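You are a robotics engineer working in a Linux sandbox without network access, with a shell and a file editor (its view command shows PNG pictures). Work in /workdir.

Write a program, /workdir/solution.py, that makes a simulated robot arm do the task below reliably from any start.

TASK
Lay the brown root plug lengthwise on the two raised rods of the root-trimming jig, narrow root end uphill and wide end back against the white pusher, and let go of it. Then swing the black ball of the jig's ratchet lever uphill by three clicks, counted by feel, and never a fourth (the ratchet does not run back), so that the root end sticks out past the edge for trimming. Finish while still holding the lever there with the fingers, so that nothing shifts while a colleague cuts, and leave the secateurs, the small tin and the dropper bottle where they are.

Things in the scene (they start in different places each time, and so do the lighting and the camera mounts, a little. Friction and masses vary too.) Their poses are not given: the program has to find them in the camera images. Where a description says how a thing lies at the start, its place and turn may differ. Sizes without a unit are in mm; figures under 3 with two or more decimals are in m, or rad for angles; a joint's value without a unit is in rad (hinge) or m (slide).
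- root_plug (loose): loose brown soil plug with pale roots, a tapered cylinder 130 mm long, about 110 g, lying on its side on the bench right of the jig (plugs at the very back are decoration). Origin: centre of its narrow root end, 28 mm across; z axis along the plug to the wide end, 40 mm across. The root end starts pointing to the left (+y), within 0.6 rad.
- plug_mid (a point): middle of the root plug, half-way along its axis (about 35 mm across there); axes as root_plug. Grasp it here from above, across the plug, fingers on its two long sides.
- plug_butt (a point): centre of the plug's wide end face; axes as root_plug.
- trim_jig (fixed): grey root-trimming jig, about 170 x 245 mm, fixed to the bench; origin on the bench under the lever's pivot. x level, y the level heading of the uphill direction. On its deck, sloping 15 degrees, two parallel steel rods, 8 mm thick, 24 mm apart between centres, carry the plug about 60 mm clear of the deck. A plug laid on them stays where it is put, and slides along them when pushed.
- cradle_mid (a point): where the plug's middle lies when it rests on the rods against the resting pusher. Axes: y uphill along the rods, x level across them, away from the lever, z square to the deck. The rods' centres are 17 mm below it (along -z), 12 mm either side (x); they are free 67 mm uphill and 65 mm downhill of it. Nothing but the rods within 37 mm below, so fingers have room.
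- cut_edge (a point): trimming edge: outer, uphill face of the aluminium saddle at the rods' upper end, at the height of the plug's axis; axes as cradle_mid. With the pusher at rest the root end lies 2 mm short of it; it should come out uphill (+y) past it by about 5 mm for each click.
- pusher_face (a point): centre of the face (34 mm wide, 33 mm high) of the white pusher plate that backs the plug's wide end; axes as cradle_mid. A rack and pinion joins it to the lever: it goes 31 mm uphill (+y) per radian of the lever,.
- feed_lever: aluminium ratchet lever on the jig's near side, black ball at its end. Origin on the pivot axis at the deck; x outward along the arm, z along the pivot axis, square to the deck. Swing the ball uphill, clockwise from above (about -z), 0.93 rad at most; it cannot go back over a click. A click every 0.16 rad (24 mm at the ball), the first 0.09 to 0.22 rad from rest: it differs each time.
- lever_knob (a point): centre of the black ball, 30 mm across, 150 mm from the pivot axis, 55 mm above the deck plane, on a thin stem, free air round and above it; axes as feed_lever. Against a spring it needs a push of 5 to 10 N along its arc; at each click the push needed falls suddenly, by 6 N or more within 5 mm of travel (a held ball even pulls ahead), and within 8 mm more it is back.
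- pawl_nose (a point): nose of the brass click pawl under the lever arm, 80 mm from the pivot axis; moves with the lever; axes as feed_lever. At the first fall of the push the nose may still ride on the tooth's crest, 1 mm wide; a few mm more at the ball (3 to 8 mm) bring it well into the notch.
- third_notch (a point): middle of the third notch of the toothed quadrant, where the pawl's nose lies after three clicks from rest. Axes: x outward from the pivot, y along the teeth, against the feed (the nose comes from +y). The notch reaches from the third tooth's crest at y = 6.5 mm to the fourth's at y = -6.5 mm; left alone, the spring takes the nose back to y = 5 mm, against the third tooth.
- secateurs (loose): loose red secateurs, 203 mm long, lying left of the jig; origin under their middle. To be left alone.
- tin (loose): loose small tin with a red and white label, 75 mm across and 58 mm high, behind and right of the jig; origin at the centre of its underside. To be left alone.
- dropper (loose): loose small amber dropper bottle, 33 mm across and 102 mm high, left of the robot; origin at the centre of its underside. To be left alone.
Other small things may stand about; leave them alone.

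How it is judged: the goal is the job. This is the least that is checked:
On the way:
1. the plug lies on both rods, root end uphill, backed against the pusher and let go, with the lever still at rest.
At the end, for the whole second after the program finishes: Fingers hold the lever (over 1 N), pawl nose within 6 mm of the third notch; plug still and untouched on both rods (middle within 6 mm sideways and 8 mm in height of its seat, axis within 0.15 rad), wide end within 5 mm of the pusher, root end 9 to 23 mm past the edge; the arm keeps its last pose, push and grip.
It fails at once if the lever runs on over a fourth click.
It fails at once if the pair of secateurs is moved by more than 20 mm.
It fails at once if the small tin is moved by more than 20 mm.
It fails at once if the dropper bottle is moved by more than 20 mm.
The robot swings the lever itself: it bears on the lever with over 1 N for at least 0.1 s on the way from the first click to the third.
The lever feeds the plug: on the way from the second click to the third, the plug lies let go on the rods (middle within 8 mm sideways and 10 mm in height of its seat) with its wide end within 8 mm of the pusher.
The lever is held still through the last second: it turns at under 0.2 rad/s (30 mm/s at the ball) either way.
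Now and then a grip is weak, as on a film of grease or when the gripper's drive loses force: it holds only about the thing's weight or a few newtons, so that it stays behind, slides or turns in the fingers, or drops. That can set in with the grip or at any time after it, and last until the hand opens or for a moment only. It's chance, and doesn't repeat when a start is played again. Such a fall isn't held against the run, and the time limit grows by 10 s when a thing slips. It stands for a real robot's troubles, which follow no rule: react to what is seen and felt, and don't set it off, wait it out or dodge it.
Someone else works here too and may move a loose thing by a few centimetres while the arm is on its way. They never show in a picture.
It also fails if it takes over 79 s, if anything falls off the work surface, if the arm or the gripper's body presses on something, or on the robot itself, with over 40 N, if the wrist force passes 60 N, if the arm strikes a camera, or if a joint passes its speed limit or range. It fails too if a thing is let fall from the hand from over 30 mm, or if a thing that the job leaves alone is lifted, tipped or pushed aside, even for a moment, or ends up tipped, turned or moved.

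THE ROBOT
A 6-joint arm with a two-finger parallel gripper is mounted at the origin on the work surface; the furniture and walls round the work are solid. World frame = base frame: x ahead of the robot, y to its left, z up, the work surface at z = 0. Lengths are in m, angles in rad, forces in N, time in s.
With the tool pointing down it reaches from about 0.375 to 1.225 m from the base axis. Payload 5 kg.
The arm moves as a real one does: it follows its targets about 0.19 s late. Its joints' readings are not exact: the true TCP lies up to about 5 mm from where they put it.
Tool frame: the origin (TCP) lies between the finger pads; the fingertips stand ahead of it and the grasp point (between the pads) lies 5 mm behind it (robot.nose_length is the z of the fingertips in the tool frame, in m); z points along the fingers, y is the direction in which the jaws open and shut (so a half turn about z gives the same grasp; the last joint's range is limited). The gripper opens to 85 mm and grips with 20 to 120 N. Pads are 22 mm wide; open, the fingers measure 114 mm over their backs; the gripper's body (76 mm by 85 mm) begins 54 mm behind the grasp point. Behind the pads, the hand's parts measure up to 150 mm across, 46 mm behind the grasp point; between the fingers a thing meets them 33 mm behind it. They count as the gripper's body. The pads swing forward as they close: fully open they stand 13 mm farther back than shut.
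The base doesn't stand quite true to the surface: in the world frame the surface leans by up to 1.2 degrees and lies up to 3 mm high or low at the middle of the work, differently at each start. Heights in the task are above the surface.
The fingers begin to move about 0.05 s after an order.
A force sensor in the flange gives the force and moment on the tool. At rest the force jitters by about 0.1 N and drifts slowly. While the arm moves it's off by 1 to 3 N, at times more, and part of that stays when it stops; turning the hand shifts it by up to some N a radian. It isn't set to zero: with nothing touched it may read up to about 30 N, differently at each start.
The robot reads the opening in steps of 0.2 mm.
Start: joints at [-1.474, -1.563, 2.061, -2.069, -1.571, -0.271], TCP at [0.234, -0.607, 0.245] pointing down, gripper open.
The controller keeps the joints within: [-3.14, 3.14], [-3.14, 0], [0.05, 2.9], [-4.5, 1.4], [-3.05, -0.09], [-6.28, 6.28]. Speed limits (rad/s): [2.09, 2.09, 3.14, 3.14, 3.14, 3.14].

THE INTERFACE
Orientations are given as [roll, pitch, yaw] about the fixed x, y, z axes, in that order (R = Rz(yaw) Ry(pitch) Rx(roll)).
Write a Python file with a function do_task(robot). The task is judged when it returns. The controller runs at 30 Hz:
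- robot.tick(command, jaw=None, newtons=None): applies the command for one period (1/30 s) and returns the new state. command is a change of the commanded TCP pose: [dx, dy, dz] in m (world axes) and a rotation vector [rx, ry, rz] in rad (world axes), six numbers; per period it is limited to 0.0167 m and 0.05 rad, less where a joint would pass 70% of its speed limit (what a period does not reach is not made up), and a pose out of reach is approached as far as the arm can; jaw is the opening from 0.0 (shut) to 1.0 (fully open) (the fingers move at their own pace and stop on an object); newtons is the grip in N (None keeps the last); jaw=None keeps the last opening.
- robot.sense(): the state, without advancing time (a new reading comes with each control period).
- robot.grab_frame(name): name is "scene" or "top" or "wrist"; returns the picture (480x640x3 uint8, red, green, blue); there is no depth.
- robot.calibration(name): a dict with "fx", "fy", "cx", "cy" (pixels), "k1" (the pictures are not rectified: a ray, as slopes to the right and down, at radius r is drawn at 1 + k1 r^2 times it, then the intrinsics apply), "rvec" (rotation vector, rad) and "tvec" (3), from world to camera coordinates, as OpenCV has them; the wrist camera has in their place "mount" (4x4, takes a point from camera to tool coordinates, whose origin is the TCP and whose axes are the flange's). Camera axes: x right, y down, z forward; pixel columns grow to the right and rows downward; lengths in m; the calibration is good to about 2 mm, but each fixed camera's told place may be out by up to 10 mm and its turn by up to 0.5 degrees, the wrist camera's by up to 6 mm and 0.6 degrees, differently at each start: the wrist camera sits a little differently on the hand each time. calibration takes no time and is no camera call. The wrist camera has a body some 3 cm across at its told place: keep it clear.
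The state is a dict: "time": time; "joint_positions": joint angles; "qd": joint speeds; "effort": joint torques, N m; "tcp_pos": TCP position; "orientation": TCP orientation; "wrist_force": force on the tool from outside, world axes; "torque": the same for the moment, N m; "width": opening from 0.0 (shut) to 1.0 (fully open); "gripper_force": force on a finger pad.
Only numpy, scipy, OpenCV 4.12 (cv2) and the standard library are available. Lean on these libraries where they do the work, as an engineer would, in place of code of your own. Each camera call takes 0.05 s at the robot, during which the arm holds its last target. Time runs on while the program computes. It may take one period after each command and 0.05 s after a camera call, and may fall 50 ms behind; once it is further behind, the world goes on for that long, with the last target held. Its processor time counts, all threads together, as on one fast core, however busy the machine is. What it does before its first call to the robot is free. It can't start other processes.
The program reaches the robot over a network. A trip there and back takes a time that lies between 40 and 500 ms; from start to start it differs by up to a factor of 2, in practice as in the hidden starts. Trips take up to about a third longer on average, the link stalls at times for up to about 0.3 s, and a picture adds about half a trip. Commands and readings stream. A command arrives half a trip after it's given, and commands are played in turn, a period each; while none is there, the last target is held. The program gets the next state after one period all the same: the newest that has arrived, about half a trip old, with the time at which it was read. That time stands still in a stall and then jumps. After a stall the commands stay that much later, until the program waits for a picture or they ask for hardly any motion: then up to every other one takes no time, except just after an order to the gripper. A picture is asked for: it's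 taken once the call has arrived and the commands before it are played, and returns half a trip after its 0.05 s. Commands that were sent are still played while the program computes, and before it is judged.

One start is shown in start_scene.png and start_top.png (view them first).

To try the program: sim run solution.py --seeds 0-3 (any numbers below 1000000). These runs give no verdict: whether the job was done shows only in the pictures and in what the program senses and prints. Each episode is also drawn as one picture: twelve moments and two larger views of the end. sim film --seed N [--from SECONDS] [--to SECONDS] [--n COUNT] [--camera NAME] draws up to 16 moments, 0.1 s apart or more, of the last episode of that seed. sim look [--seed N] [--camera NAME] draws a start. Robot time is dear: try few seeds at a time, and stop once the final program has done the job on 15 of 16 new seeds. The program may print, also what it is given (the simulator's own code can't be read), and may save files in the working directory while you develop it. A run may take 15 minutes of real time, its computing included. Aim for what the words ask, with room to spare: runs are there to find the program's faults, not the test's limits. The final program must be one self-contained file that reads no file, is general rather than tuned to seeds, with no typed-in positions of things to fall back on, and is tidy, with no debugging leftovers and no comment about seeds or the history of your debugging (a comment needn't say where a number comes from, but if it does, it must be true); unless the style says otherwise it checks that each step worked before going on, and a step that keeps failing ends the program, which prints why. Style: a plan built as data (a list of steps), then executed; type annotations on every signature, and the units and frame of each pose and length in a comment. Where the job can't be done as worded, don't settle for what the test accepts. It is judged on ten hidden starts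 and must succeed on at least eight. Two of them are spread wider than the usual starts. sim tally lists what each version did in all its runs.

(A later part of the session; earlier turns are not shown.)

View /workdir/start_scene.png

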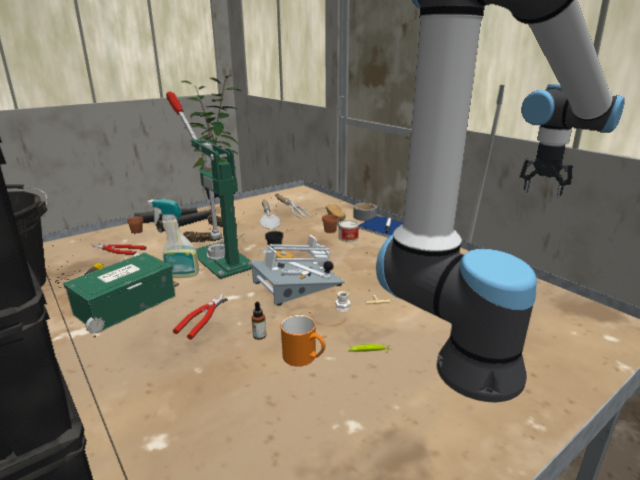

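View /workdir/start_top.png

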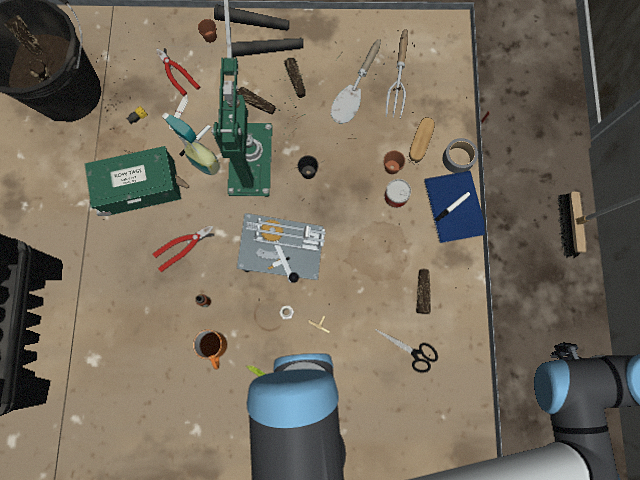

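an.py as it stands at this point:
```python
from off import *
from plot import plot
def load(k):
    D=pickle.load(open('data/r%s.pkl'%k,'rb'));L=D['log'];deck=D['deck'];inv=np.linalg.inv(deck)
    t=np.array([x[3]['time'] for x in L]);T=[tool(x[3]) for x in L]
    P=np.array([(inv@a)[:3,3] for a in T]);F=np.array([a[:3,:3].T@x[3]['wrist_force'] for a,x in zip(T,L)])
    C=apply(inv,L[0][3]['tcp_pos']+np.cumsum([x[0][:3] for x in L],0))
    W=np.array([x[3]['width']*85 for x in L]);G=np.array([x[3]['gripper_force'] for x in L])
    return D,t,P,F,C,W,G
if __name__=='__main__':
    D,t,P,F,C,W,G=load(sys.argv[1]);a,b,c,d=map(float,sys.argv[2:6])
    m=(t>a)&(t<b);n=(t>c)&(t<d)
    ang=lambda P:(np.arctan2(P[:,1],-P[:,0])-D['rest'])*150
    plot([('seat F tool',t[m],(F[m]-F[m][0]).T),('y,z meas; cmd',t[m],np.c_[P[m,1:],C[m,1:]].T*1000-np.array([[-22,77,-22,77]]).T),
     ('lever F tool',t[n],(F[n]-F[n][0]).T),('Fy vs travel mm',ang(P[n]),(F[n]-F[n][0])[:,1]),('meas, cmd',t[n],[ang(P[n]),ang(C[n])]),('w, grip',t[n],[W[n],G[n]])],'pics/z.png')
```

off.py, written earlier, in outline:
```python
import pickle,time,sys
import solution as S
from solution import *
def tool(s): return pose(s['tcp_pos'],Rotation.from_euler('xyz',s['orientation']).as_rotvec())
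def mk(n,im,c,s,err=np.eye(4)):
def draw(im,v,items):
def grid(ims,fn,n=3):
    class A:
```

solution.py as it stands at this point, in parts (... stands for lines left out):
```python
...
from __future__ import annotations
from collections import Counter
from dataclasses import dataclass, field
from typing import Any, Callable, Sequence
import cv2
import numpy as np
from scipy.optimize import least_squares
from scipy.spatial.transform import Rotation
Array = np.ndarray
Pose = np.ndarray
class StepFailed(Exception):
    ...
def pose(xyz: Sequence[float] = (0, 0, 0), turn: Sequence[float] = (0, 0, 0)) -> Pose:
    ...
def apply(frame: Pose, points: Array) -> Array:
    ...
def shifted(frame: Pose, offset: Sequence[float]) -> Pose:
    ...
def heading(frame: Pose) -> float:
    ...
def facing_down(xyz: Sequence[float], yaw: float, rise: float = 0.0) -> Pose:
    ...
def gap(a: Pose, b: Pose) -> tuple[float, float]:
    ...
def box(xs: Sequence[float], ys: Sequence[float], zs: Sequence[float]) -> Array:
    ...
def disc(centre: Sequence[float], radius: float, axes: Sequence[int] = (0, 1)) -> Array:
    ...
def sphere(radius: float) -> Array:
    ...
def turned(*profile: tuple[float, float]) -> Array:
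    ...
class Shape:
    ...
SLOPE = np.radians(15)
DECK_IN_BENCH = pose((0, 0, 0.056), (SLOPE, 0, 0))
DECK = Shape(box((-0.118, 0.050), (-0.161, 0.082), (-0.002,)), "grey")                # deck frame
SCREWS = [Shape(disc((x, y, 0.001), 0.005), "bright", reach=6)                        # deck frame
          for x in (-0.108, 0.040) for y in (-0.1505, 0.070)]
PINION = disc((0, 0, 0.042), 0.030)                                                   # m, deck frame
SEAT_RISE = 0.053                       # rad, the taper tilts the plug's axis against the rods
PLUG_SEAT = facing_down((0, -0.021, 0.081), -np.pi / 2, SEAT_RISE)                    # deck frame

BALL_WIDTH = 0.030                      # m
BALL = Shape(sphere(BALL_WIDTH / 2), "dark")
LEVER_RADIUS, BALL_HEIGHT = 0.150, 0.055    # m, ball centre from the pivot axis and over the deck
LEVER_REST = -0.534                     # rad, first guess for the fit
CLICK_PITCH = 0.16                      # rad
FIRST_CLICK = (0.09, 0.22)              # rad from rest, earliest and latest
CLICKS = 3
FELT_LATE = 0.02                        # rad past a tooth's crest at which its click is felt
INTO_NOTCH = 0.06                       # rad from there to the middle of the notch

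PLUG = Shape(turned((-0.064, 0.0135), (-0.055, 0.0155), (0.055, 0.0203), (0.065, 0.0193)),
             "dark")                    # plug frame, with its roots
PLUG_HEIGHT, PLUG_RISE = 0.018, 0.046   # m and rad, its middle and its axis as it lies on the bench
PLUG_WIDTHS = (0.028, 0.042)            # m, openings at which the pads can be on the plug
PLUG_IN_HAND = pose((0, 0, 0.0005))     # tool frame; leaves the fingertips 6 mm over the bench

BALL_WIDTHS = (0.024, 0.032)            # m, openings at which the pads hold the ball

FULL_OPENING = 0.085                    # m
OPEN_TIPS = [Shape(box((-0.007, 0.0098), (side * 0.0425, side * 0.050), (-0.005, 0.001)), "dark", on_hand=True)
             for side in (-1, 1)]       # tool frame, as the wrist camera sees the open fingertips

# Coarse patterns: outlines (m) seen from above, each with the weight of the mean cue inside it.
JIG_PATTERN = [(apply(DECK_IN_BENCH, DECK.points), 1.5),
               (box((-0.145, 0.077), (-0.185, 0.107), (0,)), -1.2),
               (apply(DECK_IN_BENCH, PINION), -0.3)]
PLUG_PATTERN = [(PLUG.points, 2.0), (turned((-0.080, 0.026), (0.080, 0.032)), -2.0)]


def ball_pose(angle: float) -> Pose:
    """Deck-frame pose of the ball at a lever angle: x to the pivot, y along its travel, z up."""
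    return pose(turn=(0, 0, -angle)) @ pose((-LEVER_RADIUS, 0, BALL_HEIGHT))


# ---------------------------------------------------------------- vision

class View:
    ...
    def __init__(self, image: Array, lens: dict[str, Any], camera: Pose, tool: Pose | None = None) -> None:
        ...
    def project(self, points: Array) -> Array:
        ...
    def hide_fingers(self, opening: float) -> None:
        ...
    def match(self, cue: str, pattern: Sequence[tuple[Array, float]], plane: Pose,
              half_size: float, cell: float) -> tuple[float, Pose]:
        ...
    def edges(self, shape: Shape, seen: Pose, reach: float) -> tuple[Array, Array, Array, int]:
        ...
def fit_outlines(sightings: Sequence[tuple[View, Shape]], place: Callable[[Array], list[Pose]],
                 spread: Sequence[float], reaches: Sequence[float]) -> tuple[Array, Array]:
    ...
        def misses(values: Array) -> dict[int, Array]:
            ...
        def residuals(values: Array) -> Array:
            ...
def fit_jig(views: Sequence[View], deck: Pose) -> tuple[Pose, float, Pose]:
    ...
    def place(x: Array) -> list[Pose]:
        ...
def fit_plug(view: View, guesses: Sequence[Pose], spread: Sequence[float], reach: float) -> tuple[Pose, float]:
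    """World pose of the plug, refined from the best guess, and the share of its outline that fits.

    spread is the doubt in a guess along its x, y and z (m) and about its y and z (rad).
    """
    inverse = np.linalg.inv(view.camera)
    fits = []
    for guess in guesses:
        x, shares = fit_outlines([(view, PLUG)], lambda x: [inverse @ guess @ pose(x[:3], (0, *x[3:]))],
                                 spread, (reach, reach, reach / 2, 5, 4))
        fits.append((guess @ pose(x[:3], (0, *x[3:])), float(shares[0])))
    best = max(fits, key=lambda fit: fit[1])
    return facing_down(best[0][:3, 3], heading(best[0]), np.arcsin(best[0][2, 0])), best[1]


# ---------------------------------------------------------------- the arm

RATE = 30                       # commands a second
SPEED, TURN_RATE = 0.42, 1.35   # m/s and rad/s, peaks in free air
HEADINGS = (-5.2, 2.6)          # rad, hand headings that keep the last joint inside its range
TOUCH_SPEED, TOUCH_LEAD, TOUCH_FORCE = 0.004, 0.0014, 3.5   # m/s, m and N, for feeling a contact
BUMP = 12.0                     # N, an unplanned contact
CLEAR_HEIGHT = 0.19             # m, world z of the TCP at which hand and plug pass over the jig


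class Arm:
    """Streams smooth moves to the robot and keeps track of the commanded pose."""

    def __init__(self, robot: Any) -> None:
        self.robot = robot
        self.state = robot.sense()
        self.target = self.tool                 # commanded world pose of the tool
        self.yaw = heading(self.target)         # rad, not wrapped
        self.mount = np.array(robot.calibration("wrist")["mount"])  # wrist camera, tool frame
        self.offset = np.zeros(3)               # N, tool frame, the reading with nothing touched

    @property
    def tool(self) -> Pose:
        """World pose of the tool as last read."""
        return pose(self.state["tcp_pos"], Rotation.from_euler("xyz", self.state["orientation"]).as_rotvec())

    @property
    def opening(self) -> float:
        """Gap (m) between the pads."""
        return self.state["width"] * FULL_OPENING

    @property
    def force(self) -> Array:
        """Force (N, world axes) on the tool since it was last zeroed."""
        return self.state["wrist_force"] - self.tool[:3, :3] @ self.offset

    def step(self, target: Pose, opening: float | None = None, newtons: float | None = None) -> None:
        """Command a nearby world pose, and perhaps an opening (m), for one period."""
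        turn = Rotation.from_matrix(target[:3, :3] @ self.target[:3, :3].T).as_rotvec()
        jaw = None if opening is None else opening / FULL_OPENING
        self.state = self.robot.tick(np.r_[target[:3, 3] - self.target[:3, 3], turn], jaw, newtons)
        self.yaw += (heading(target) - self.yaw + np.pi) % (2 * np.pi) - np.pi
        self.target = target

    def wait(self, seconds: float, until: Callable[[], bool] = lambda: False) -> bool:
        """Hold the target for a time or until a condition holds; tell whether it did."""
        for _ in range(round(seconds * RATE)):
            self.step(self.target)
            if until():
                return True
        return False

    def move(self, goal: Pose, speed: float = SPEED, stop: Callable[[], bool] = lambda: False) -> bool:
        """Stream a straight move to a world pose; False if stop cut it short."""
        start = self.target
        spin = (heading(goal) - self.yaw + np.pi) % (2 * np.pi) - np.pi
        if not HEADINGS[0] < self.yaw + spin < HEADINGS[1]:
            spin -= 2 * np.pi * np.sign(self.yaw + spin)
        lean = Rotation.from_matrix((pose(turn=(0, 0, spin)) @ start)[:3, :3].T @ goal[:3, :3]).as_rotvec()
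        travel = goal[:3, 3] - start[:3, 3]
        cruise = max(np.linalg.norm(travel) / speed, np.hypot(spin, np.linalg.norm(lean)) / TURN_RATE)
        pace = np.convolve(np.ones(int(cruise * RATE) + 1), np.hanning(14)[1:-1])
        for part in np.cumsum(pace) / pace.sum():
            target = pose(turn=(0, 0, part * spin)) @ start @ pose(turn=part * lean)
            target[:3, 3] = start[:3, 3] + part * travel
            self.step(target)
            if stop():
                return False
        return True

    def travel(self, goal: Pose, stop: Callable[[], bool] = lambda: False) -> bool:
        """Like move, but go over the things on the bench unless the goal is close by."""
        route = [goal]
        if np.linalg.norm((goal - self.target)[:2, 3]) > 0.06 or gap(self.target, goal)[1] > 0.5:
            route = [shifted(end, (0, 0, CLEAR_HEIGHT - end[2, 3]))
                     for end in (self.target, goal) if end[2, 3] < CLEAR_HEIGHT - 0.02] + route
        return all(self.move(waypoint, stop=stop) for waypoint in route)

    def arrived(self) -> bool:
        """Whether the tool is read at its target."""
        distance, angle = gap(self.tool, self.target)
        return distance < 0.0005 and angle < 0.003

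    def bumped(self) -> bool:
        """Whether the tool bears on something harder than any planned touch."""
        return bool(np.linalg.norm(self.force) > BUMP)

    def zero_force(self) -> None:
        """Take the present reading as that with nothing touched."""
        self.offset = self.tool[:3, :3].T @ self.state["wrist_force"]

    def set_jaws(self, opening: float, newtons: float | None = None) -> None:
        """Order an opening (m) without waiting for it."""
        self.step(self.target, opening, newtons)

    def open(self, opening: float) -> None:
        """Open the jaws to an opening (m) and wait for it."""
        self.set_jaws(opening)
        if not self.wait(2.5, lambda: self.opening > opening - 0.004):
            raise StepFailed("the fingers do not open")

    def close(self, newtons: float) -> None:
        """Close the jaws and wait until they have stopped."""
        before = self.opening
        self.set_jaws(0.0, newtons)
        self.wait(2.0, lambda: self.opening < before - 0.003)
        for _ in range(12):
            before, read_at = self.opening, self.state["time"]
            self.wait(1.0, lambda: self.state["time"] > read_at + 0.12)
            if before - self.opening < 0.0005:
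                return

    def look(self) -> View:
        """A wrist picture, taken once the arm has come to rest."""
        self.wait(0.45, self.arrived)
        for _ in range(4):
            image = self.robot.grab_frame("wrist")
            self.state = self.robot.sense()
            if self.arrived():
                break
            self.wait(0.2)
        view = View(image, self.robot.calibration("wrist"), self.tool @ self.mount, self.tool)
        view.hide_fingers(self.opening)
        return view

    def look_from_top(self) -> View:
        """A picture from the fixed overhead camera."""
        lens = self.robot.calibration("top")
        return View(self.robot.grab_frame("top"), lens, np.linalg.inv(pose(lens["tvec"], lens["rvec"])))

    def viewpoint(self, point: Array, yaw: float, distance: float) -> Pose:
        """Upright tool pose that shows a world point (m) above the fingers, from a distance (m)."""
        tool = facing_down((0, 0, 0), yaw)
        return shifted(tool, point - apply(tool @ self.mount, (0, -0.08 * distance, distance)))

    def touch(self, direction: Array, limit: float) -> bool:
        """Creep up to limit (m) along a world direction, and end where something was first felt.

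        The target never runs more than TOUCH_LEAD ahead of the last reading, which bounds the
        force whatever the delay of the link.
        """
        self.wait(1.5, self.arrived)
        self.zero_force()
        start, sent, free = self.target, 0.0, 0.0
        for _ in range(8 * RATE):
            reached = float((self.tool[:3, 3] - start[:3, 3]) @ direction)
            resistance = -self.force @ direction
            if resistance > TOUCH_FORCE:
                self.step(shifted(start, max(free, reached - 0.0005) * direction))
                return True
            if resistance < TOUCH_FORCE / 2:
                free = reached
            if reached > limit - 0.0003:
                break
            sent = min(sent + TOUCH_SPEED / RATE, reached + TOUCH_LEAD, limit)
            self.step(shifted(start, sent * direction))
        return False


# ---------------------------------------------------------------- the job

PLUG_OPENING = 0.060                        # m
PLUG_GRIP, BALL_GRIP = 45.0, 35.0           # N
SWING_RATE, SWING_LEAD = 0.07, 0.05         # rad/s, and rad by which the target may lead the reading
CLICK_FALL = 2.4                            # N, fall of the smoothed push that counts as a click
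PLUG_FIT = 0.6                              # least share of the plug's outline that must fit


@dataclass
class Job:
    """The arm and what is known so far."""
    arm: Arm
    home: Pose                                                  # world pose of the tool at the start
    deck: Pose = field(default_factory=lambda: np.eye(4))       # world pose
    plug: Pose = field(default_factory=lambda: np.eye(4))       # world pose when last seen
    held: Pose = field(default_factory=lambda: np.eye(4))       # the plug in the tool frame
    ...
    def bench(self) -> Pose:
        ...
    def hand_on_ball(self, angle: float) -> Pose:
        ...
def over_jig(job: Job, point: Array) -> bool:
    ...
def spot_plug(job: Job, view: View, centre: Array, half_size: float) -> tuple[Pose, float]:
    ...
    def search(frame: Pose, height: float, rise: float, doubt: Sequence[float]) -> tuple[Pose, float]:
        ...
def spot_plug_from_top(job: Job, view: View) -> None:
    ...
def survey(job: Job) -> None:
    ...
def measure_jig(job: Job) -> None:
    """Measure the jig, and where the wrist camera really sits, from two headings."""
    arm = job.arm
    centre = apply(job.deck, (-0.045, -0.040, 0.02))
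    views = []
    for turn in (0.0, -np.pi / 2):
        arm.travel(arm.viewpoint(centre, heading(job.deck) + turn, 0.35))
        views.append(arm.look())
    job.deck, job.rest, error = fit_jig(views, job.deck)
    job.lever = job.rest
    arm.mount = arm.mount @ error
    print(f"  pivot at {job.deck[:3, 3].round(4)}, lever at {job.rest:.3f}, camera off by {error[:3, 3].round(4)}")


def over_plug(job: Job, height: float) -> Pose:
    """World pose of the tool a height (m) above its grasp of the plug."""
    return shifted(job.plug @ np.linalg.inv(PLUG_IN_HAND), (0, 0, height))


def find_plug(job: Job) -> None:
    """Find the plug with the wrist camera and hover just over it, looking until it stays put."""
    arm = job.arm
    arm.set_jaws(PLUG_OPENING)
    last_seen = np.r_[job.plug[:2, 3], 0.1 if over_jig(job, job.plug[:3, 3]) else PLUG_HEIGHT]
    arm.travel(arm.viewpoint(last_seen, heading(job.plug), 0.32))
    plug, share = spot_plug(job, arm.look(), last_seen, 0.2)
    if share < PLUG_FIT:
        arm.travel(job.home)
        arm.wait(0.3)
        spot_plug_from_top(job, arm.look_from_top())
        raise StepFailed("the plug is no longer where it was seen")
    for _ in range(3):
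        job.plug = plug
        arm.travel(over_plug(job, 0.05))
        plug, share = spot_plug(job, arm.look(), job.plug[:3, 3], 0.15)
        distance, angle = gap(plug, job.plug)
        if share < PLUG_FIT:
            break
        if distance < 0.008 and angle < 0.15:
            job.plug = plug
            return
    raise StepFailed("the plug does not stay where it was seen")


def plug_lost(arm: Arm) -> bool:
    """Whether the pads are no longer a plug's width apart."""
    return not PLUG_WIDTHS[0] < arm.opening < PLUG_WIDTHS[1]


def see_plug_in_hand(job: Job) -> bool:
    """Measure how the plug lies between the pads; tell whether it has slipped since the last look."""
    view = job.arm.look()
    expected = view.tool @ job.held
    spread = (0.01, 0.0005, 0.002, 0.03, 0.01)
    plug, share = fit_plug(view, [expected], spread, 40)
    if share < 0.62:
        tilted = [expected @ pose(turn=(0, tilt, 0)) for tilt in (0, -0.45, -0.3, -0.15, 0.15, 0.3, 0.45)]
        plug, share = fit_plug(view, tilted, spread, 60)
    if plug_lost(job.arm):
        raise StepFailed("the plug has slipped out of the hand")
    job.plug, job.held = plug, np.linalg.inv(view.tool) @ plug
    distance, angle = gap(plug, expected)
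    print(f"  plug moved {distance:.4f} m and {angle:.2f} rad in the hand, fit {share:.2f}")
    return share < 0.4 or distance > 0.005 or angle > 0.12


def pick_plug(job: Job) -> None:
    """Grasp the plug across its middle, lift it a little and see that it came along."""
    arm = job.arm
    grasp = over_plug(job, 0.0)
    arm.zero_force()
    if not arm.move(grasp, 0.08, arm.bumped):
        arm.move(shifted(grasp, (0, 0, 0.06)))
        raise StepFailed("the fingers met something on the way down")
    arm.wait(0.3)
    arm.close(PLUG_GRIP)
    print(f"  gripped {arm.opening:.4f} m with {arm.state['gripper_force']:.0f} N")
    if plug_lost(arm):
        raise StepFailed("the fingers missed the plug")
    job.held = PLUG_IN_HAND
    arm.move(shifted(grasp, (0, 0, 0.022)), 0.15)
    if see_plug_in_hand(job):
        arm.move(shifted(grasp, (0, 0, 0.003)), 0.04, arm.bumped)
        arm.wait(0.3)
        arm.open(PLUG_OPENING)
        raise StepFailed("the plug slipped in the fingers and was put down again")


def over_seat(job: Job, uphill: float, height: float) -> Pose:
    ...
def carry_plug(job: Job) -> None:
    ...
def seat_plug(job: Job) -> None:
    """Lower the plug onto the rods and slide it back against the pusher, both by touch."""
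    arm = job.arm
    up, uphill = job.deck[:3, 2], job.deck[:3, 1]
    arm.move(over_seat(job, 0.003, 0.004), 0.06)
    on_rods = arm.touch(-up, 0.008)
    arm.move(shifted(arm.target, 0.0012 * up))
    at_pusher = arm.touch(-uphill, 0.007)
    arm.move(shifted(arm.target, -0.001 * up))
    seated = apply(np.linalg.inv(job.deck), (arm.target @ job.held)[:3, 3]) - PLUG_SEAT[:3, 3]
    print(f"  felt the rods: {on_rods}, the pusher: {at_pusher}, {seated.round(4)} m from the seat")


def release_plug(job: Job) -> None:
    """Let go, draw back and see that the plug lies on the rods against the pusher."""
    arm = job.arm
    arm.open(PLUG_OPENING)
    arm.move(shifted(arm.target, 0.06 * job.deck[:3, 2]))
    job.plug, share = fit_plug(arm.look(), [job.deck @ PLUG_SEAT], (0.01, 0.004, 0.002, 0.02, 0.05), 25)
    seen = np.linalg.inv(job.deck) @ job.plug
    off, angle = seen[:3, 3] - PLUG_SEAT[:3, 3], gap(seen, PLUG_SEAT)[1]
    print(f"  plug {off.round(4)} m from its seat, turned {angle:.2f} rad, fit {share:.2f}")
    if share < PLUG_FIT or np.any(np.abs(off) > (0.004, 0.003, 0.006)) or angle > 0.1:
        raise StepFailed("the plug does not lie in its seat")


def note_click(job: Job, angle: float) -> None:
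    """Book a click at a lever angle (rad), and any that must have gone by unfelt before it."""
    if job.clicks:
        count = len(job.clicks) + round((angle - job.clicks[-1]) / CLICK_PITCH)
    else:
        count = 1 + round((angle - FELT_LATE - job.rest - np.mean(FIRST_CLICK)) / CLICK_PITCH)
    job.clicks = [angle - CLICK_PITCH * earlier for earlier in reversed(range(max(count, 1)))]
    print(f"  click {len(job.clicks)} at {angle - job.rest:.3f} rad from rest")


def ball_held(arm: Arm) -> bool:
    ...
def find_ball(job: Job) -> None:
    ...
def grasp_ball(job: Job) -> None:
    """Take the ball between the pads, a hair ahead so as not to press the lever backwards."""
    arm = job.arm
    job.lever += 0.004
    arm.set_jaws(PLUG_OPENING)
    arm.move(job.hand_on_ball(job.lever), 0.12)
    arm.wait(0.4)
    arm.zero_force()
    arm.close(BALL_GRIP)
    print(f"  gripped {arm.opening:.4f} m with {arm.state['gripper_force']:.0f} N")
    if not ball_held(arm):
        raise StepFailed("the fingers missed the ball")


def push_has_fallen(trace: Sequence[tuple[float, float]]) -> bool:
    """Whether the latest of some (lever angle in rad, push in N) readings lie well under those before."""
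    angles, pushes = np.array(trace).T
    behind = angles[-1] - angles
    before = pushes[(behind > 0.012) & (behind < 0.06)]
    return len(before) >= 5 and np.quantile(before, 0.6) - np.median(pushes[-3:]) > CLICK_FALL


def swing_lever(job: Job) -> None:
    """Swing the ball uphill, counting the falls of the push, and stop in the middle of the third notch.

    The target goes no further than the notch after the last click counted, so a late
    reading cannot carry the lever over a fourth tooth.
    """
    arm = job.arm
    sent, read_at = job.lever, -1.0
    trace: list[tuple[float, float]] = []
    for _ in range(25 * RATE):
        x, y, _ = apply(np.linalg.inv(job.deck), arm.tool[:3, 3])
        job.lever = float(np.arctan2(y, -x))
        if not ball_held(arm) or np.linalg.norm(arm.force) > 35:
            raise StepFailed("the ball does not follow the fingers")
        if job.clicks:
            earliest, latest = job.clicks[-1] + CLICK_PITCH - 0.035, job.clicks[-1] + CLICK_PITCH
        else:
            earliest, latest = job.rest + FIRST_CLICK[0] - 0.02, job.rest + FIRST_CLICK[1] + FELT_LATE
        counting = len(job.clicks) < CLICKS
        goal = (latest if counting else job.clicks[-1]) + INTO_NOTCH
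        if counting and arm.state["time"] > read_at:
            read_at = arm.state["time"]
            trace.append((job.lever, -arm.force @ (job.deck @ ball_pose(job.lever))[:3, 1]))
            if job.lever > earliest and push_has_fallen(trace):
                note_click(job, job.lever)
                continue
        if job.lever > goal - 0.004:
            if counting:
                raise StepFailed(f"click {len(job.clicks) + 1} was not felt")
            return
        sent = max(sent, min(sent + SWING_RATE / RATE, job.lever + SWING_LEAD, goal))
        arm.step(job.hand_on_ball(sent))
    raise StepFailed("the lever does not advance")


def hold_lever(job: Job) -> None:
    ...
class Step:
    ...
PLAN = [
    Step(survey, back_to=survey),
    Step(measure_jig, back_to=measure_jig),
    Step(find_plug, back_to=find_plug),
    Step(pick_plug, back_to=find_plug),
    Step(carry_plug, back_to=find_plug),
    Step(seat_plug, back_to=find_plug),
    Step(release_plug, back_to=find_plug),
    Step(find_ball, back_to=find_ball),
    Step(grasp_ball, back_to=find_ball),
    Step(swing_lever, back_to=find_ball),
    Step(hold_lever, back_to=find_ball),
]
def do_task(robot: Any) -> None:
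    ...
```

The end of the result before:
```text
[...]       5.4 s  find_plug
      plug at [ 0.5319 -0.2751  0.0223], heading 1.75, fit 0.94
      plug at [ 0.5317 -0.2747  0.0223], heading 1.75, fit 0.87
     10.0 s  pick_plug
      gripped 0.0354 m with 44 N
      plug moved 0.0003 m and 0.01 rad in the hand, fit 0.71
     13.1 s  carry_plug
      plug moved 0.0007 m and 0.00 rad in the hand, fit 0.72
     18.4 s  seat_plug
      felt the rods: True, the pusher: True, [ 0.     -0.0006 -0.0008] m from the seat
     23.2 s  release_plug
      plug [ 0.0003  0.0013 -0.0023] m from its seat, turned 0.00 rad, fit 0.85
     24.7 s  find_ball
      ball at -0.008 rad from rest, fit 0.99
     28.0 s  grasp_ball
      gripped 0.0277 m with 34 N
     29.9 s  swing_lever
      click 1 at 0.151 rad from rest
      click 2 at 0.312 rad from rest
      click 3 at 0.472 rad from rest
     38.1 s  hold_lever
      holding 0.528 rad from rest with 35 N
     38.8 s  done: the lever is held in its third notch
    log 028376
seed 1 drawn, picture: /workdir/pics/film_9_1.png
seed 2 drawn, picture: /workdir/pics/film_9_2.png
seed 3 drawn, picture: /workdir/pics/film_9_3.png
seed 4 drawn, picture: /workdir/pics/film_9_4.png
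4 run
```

```bash
cd /workdir; cat > sw.py <<'E'
from an import *
pan=[]
for k in sys.argv[1:]:
    D,t,P,F,C,W,G=load(k);a=np.arctan2(P[:,1],-P[:,0])-D['rest']
    m=(W<32)&(W>20)&(P[:,0]<-.1)&(a>0.01)
    pan.append((k+' clicks '+str(((np.array(D['clicks'])-D['rest'])*150).round(1)),a[m]*150,(F[m]-F[m][0]).T))
plot(pan,'pics/z.png',H=280 if len(pan)<7 else 170)
E
python3 sw.py 003566 009125 020961 028376; cat > pv.py <<'E'
from off import *
ims=[]
for k in sys.argv[2:]:
    D=pickle.load(open('data/r%s.pkl'%k,'rb'));deck=D['deck'];pics=D['pics'];e=np.linalg.inv(pics[1][2]['mount'])@D['mount']
    for i in eval(sys.argv[1]):
        v=mk(*pics[i],e);ims.append(draw(pics[i][1],v,[(PLUG,deck@PLUG_SEAT),(DECK,deck),(BALL,deck@ball_pose(D['rest']))]+([(s,v.tool) for s in OPEN_TIPS] if pics[i][3]['width']>.99 and i else [])))
grid(ims,'pics/z2.png',len(eval(sys.argv[1])))
E
python3 pv.py '[2,7,-1]' 003566 009125 020961 028376
```

View /workdir/pics/z.png

View /workdir/pics/z2.png

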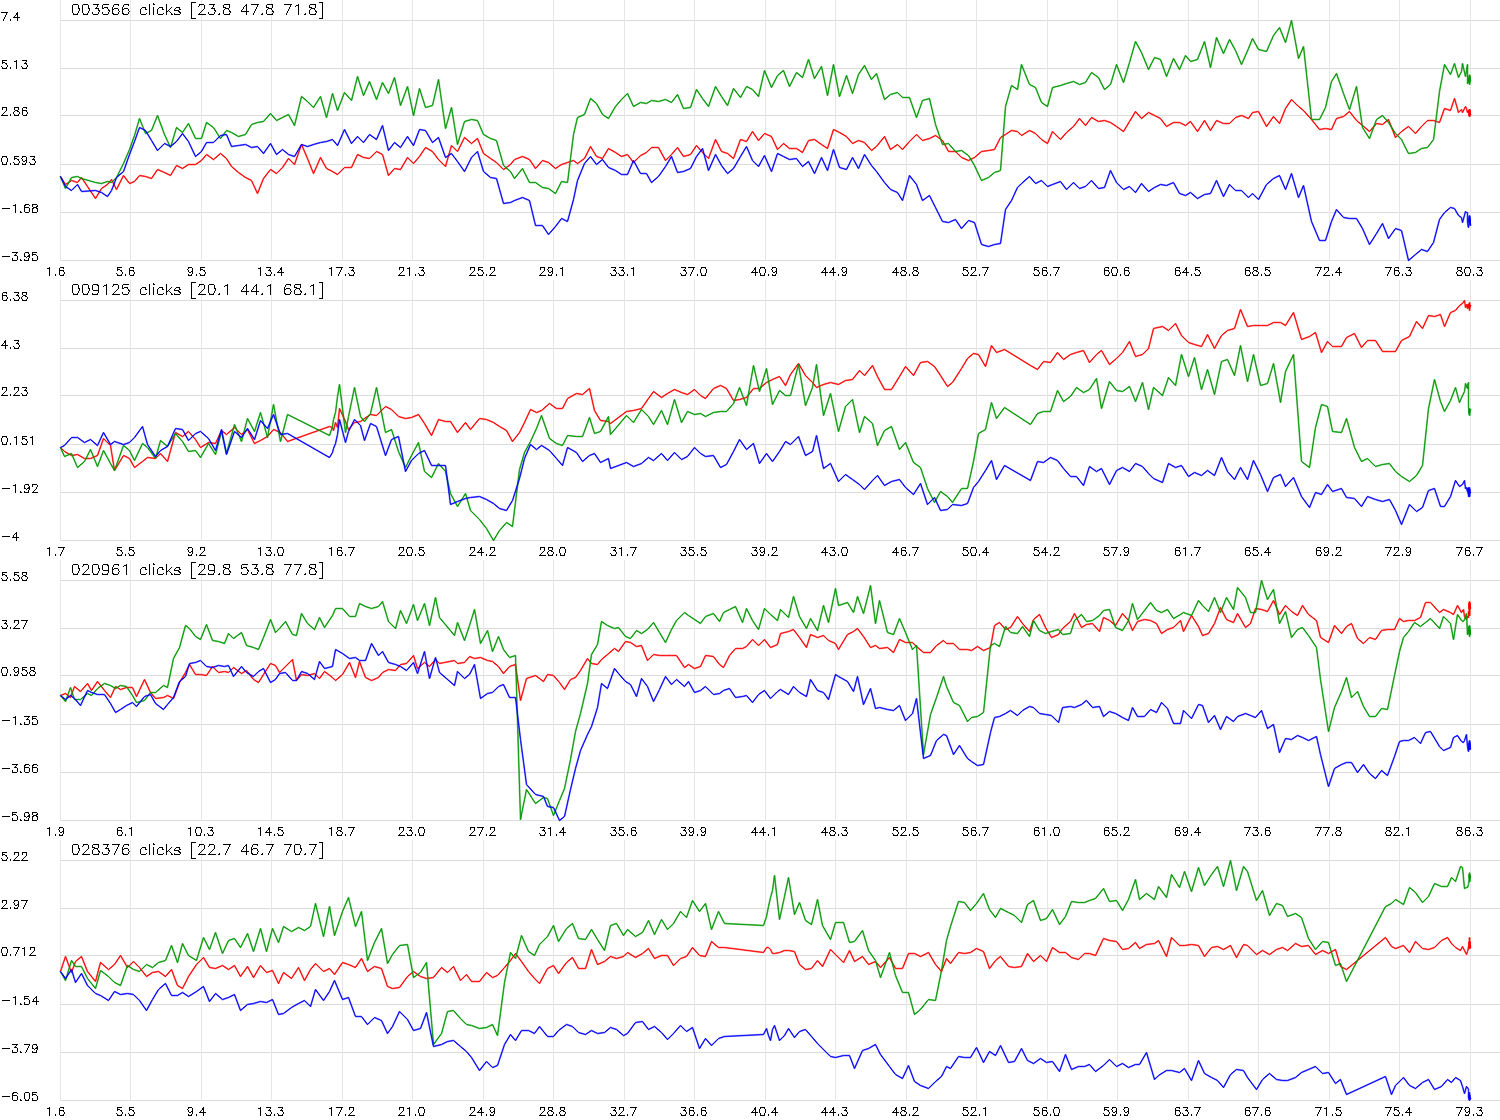

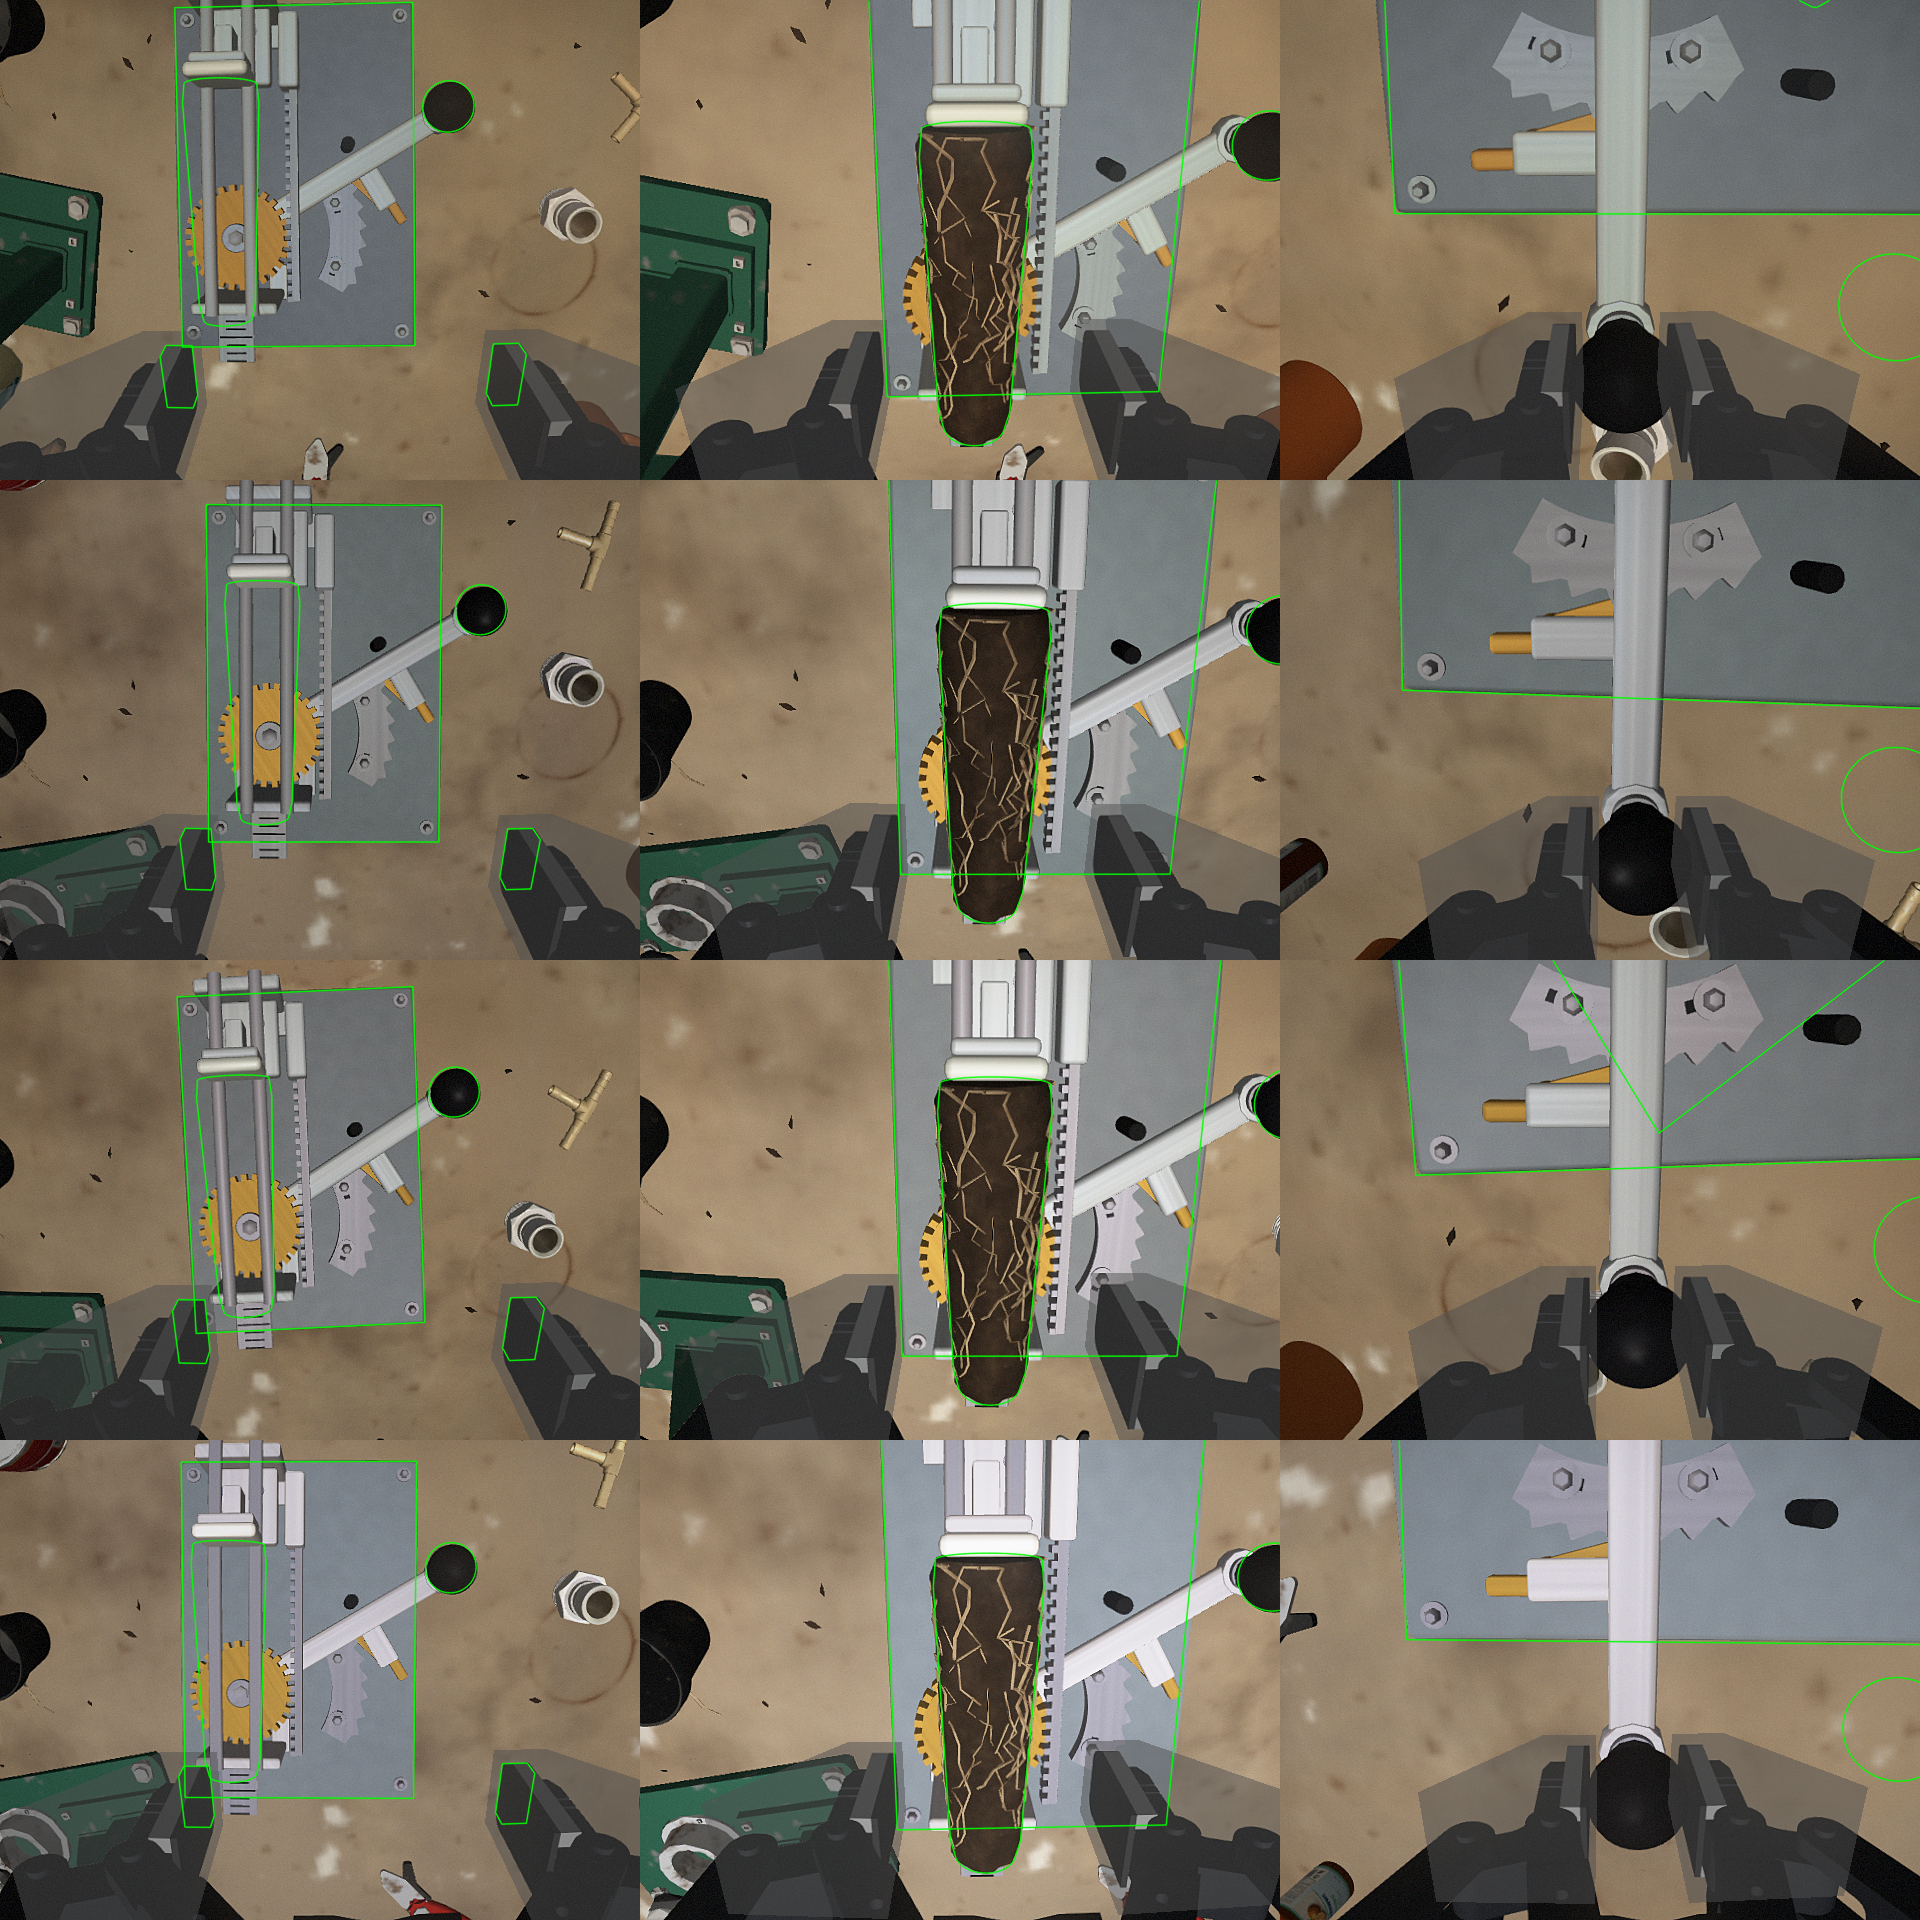

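```bash
cd /workdir; python3 - <<'E'
exec(open('ed.py').read())
between("FELT_LATE =","\nPLUG = Shape","""PAST_CREST = 0.035                      # rad, generously, from a click to the end of its dip in the push
INTO_NOTCH = 0.052                      # rad from the end of that dip to about the middle of the notch
""")
rep("PLUG_WIDTHS = (0.028, 0.042) ","PLUG_WIDTHS = (0.022, 0.044) ")
rep("PLUG_IN_HAND = pose((0, 0, 0.0005))     # tool frame; leaves the fingertips 6 mm over the bench\n\n","")
rep("BALL_WIDTHS = (0.024, 0.032)            # m, openings at which the pads hold the ball\n\n","\n")
rep("BALL_WIDTH = 0.030                      # m\nBALL = Shape(sphere(BALL_WIDTH / 2), \"dark\")\n","""BALL = Shape(sphere(0.015), "dark")     # about its centre
BALL_WIDTHS = (0.024, 0.032)            # m, openings at which the pads hold the ball
""")
rep("""# Coarse patterns""","""# The hand, opened for the plug, as (half size in x, half size in y, front z) in m in the tool frame.
HAND_BLOCKS = np.array([(0.014, 0.043, -0.010), (0.020, 0.068, -0.040), (0.038, 0.043, -0.059)])
JIG_TOPS = np.array([(x, y, z) for xs, ys, z in (((-0.045, 0.025), (-0.160, 0.080), 0.065),  # rods, saddles and rack
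                                                 ((-0.017, 0.017), (-0.100, -0.087), 0.099),  # pusher
                                                 ((-0.143, -0.115), (-0.090, -0.062), 0.068))  # resting ball
                     for x in np.linspace(*xs, 7) for y in np.linspace(*ys, 21)])     # m, deck frame
TIN_RADIUS, TIN_HEIGHT = 0.0375, 0.058  # m

# Coarse patterns""")
rep("""

def ball_pose""","""TIN_PATTERN = [(disc((0, 0, 0), TIN_RADIUS), 2.0), (disc((0, 0, 0), 1.4 * TIN_RADIUS), -2.0)]


def ball_pose""")
rep("PLUG_OPENING = 0.060  ","PLUG_OPENING = 0.054  ")
rep("""    held: Pose = field""","""    grasp: Pose = field(default_factory=lambda: np.eye(4))      # world pose of the tool gripping it
    held: Pose = field""")
between("def over_plug(","def plug_lost(",'''def spot_obstacles(job: Job, view: View, centre: Array) -> Array:
    """World points (m) on top of the jig, and of the tin if it stands near a world point."""
    x, y, _ = apply(np.linalg.inv(job.bench), centre)
    score, lid = view.match("grey", TIN_PATTERN, job.bench @ pose((x, y, TIN_HEIGHT)), 0.17, 0.004)
    points = apply(job.deck, JIG_TOPS)
    if score > 0.5 and not over_jig(job, lid[:3, 3]):
        points = np.vstack([points, apply(lid, disc((0, 0, 0), TIN_RADIUS))])
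    return points


def plan_grasp(job: Job, obstacles: Array) -> None:
    """Choose the grasp of the plug, leaning the hand round the plug's axis only if it needs the room."""
    options = []
    for lean in (0.0, -0.15, 0.15, -0.3, 0.3):
        held = pose((0, 0, 0.0005 + 0.016 * abs(lean)))     # keeps the lower fingertip off the bench
        grasp = job.plug @ pose(turn=(lean, 0, 0)) @ np.linalg.inv(held)
        points = apply(np.linalg.inv(grasp), obstacles)
        points[:, :2] = np.abs(points[:, :2])
        room = (points[:, None] - HAND_BLOCKS).max(axis=2).min()
        options.append((min(room, 0.008), grasp, held))
    _, job.grasp, job.held = max(options, key=lambda option: option[0])


def find_plug(job: Job) -> None:
    """Find the plug with the wrist camera and hover just over it, looking until it stays put."""
    arm = job.arm
    arm.set_jaws(PLUG_OPENING)
    last_seen = np.r_[job.plug[:2, 3], 0.1 if over_jig(job, job.plug[:3, 3]) else PLUG_HEIGHT]
    arm.travel(arm.viewpoint(last_seen, heading(job.plug), 0.34))
    view = arm.look()
    plug, share = spot_plug(job, view, last_seen, 0.2)
    if share < PLUG_FIT:
        arm.travel(job.home)
        arm.wait(0.3)
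        spot_plug_from_top(job, arm.look_from_top())
        raise StepFailed("the plug is no longer where it was seen")
    obstacles = spot_obstacles(job, view, plug[:3, 3])
    job.plug = plug
    for _ in range(3):
        plan_grasp(job, obstacles)
        arm.travel(job.grasp @ pose((0, 0, -0.06)))
        plug, share = spot_plug(job, arm.look(), job.plug[:3, 3], 0.15)
        if share < PLUG_FIT:
            break
        distance, angle = gap(plug, job.plug)
        job.plug = plug
        if distance < 0.006 and angle < 0.1:
            plan_grasp(job, obstacles)
            return
    raise StepFailed("the plug does not stay where it was seen")


''')
rep("""    if plug_lost(job.arm):
        raise StepFailed("the plug has slipped out of the hand")
    job.plug, job.held = plug, np.linalg.inv(view.tool) @ plug
""","""    job.plug = plug
    if plug_lost(job.arm):
        job.plug = expected
        raise StepFailed("the plug has slipped out of the hand")
    seen = np.linalg.inv(view.tool) @ plug
    job.held = pose(seen[:3, 3], Rotation.align_vectors(seen[:3, 0], (1, 0, 0))[0].as_rotvec())
""")
rep("""    arm = job.arm
    grasp = over_plug(job, 0.0)
    arm.zero_force()
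    if not arm.move(grasp, 0.08, arm.bumped):
        arm.move(shifted(grasp, (0, 0, 0.06)))""","""    arm, grasp = job.arm, job.grasp
    above = grasp @ pose((0, 0, -0.06))
    arm.move(above)
    arm.zero_force()
    if not arm.move(grasp, 0.05, arm.bumped):
        arm.move(above)""")
rep("    job.held = PLUG_IN_HAND\n","")
rep("""    arm.move(over_seat(job, 0.003, 0.004), 0.06)
    on_rods = arm.touch(-up, 0.008)""","""    arm.move(over_seat(job, 0.010, 0.025))
    arm.move(over_seat(job, 0.003, 0.006), 0.05)
    on_rods = arm.touch(-up, 0.011)""")
rep("(0.004, 0.003, 0.006)","(0.004, 0.004, 0.006)")
rep("""    arm.set_jaws(PLUG_OPENING)
    arm.move(job.hand_on_ball(job.lever), 0.12)""","""    arm.set_jaws(BALL_OPENING)
    arm.move(job.hand_on_ball(job.lever), 0.12)""")
rep("PLUG_OPENING = 0.054                        # m","PLUG_OPENING, BALL_OPENING = 0.054, 0.060   # m")
rep("CLICK_FALL = 2.4                            # N, fall of the smoothed push that counts as a click","CLICK_FALL, CLICK_RETURN = 2.0, 1.7         # N, least fall and return of the smoothed push at a click")
rep("angle - FELT_LATE - job.rest","angle - PAST_CREST - job.rest")
between("def push_has_fallen","def swing_lever",'''def dip_end(trace: Sequence[tuple[float, float]]) -> float | None:
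    """Lever angle (rad) at which the push came back, if (angle, push in N) readings end in a click's dip."""
    angles, pushes = np.array(sorted(trace)).T
    end = angles[-1] - 0.016
    before, dip, after = (np.median(np.interp(end + np.linspace(*span, 15), angles, pushes))
                          for span in ((-0.085, -0.045), (-0.022, -0.002), (0.004, 0.016)))
    return float(end) if before - dip > CLICK_FALL and after - dip > CLICK_RETURN else None


''')
rep("job.rest + FIRST_CLICK[0] - 0.02, job.rest + FIRST_CLICK[1] + FELT_LATE","job.rest + FIRST_CLICK[0] - 0.01, job.rest + FIRST_CLICK[1] + PAST_CREST")
rep("""            if job.lever > earliest and push_has_fallen(trace):
                note_click(job, job.lever)
""","""            click = dip_end(trace)
            if click is not None and click > earliest:
                note_click(job, click)
""")
save()
E
cat > t3.py <<'E'
from an import *
import glob
for f in sorted(glob.glob('data/r*.pkl')):
    D,t,P,F,C,W,G=load(f[6:12]);a=np.arctan2(P[:,1],-P[:,0])-D['rest']
    m=(W<32)&(W>20)&(P[:,0]<-.1);tr=list(zip(a[m],F[m,1]));out=[]
    sc=[]
    for k in range(1,len(tr)):
        c=dip_end(tr[:k])
        if c and c>.08 and(not out or c>out[-1]+.125): out.append(c)
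        A,Pp=np.array(sorted(tr[:k])).T;e=A[-1]-.016
        b,d,af=(np.median(np.interp(e+np.linspace(*s,15),A,Pp)) for s in ((-0.085, -0.045), (-0.022, -0.002), (0.004, 0.016)));sc.append((e,min((b-d)/2,(af-d)/1.7)))
    sc=np.array(sc);near=np.array([np.abs(sc[:,0]-o-.005)<.025 for o in out])
    print(f,(np.array(out)*150).round(1),'peak',[sc[n,1].max().round(1) for n in near],'other',sc[~near.any(0)&(sc[:,0]>.08),1].max().round(2))
    e=np.linalg.inv(D['pics'][1][2]['mount'])@D['mount'];j=Job(None,None,deck=D['deck']);v=mk(*D['pics'][3],e)
    p,_=spot_plug(j,v,apply(v.camera,(0,0,.3)),.2);x,y,_=apply(np.linalg.inv(j.bench),p[:3,3])
    s,l=v.match("grey", TIN_PATTERN, j.bench @ pose((x, y, TIN_HEIGHT)), 0.17, 0.004);print('   tin',s,l[:3,3])
E
python3 t3.py; python3 pv.py '[3]' 003566 009125 020961 028376 008163; python3 -c "
import cv2,numpy as np;a=cv2.imread('pics/z2.png');cv2.imwrite('pics/z2.png',cv2.resize(np.hstack(np.split(a,5)),None,fx=.6,fy=.6))"
```

View /workdir/pics/z2.png

```text
data/r003566.pkl [28.8 53.3 77.2] peak [np.float64(2.0), np.float64(2.0), np.float64(1.8)] other -0.15
  plug at [ 0.569  -0.2695  0.0183], heading -2.86, fit 0.93
   tin 0.624116063117981 [ 0.6267 -0.396   0.0577]
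data/r008163.pkl [20.4 44.7 68.9] peak [np.float64(2.3), np.float64(1.8), np.float64(2.0)] other -0.06
  plug at [ 0.5396 -0.1776  0.0192], heading 1.67, fit 0.94
   tin 0.3825961649417877 [ 0.6305 -0.341   0.0581]
data/r009125.pkl [24.9 49.5 72.9] peak [np.float64(2.2), np.float64(1.9), np.float64(1.8)] other -0.19
  plug at [ 0.4487 -0.4339  0.0109], heading 2.35, fit 0.95
   tin 0.24757270514965057 [ 0.5764 -0.4861  0.0512]
data/r020961.pkl [31.3 56.  80.5] peak [np.float64(4.4), np.float64(2.1), np.float64(2.3)] other 0.13
  plug at [ 0.5368 -0.2899  0.0139], heading 0.43, fit 0.92
   tin 0.5384413003921509 [ 0.6566 -0.4176  0.0563]
data/r028376.pkl [24.7 49.4 73.2] peak [np.float64(2.3), np.float64(1.8), np.float64(1.6)] other 0.15
  plug at [ 0.5319 -0.2751  0.0222], heading 1.75, fit 0.94
   tin 0.39490312337875366 [ 0.6147 -0.4035  0.0624]
```

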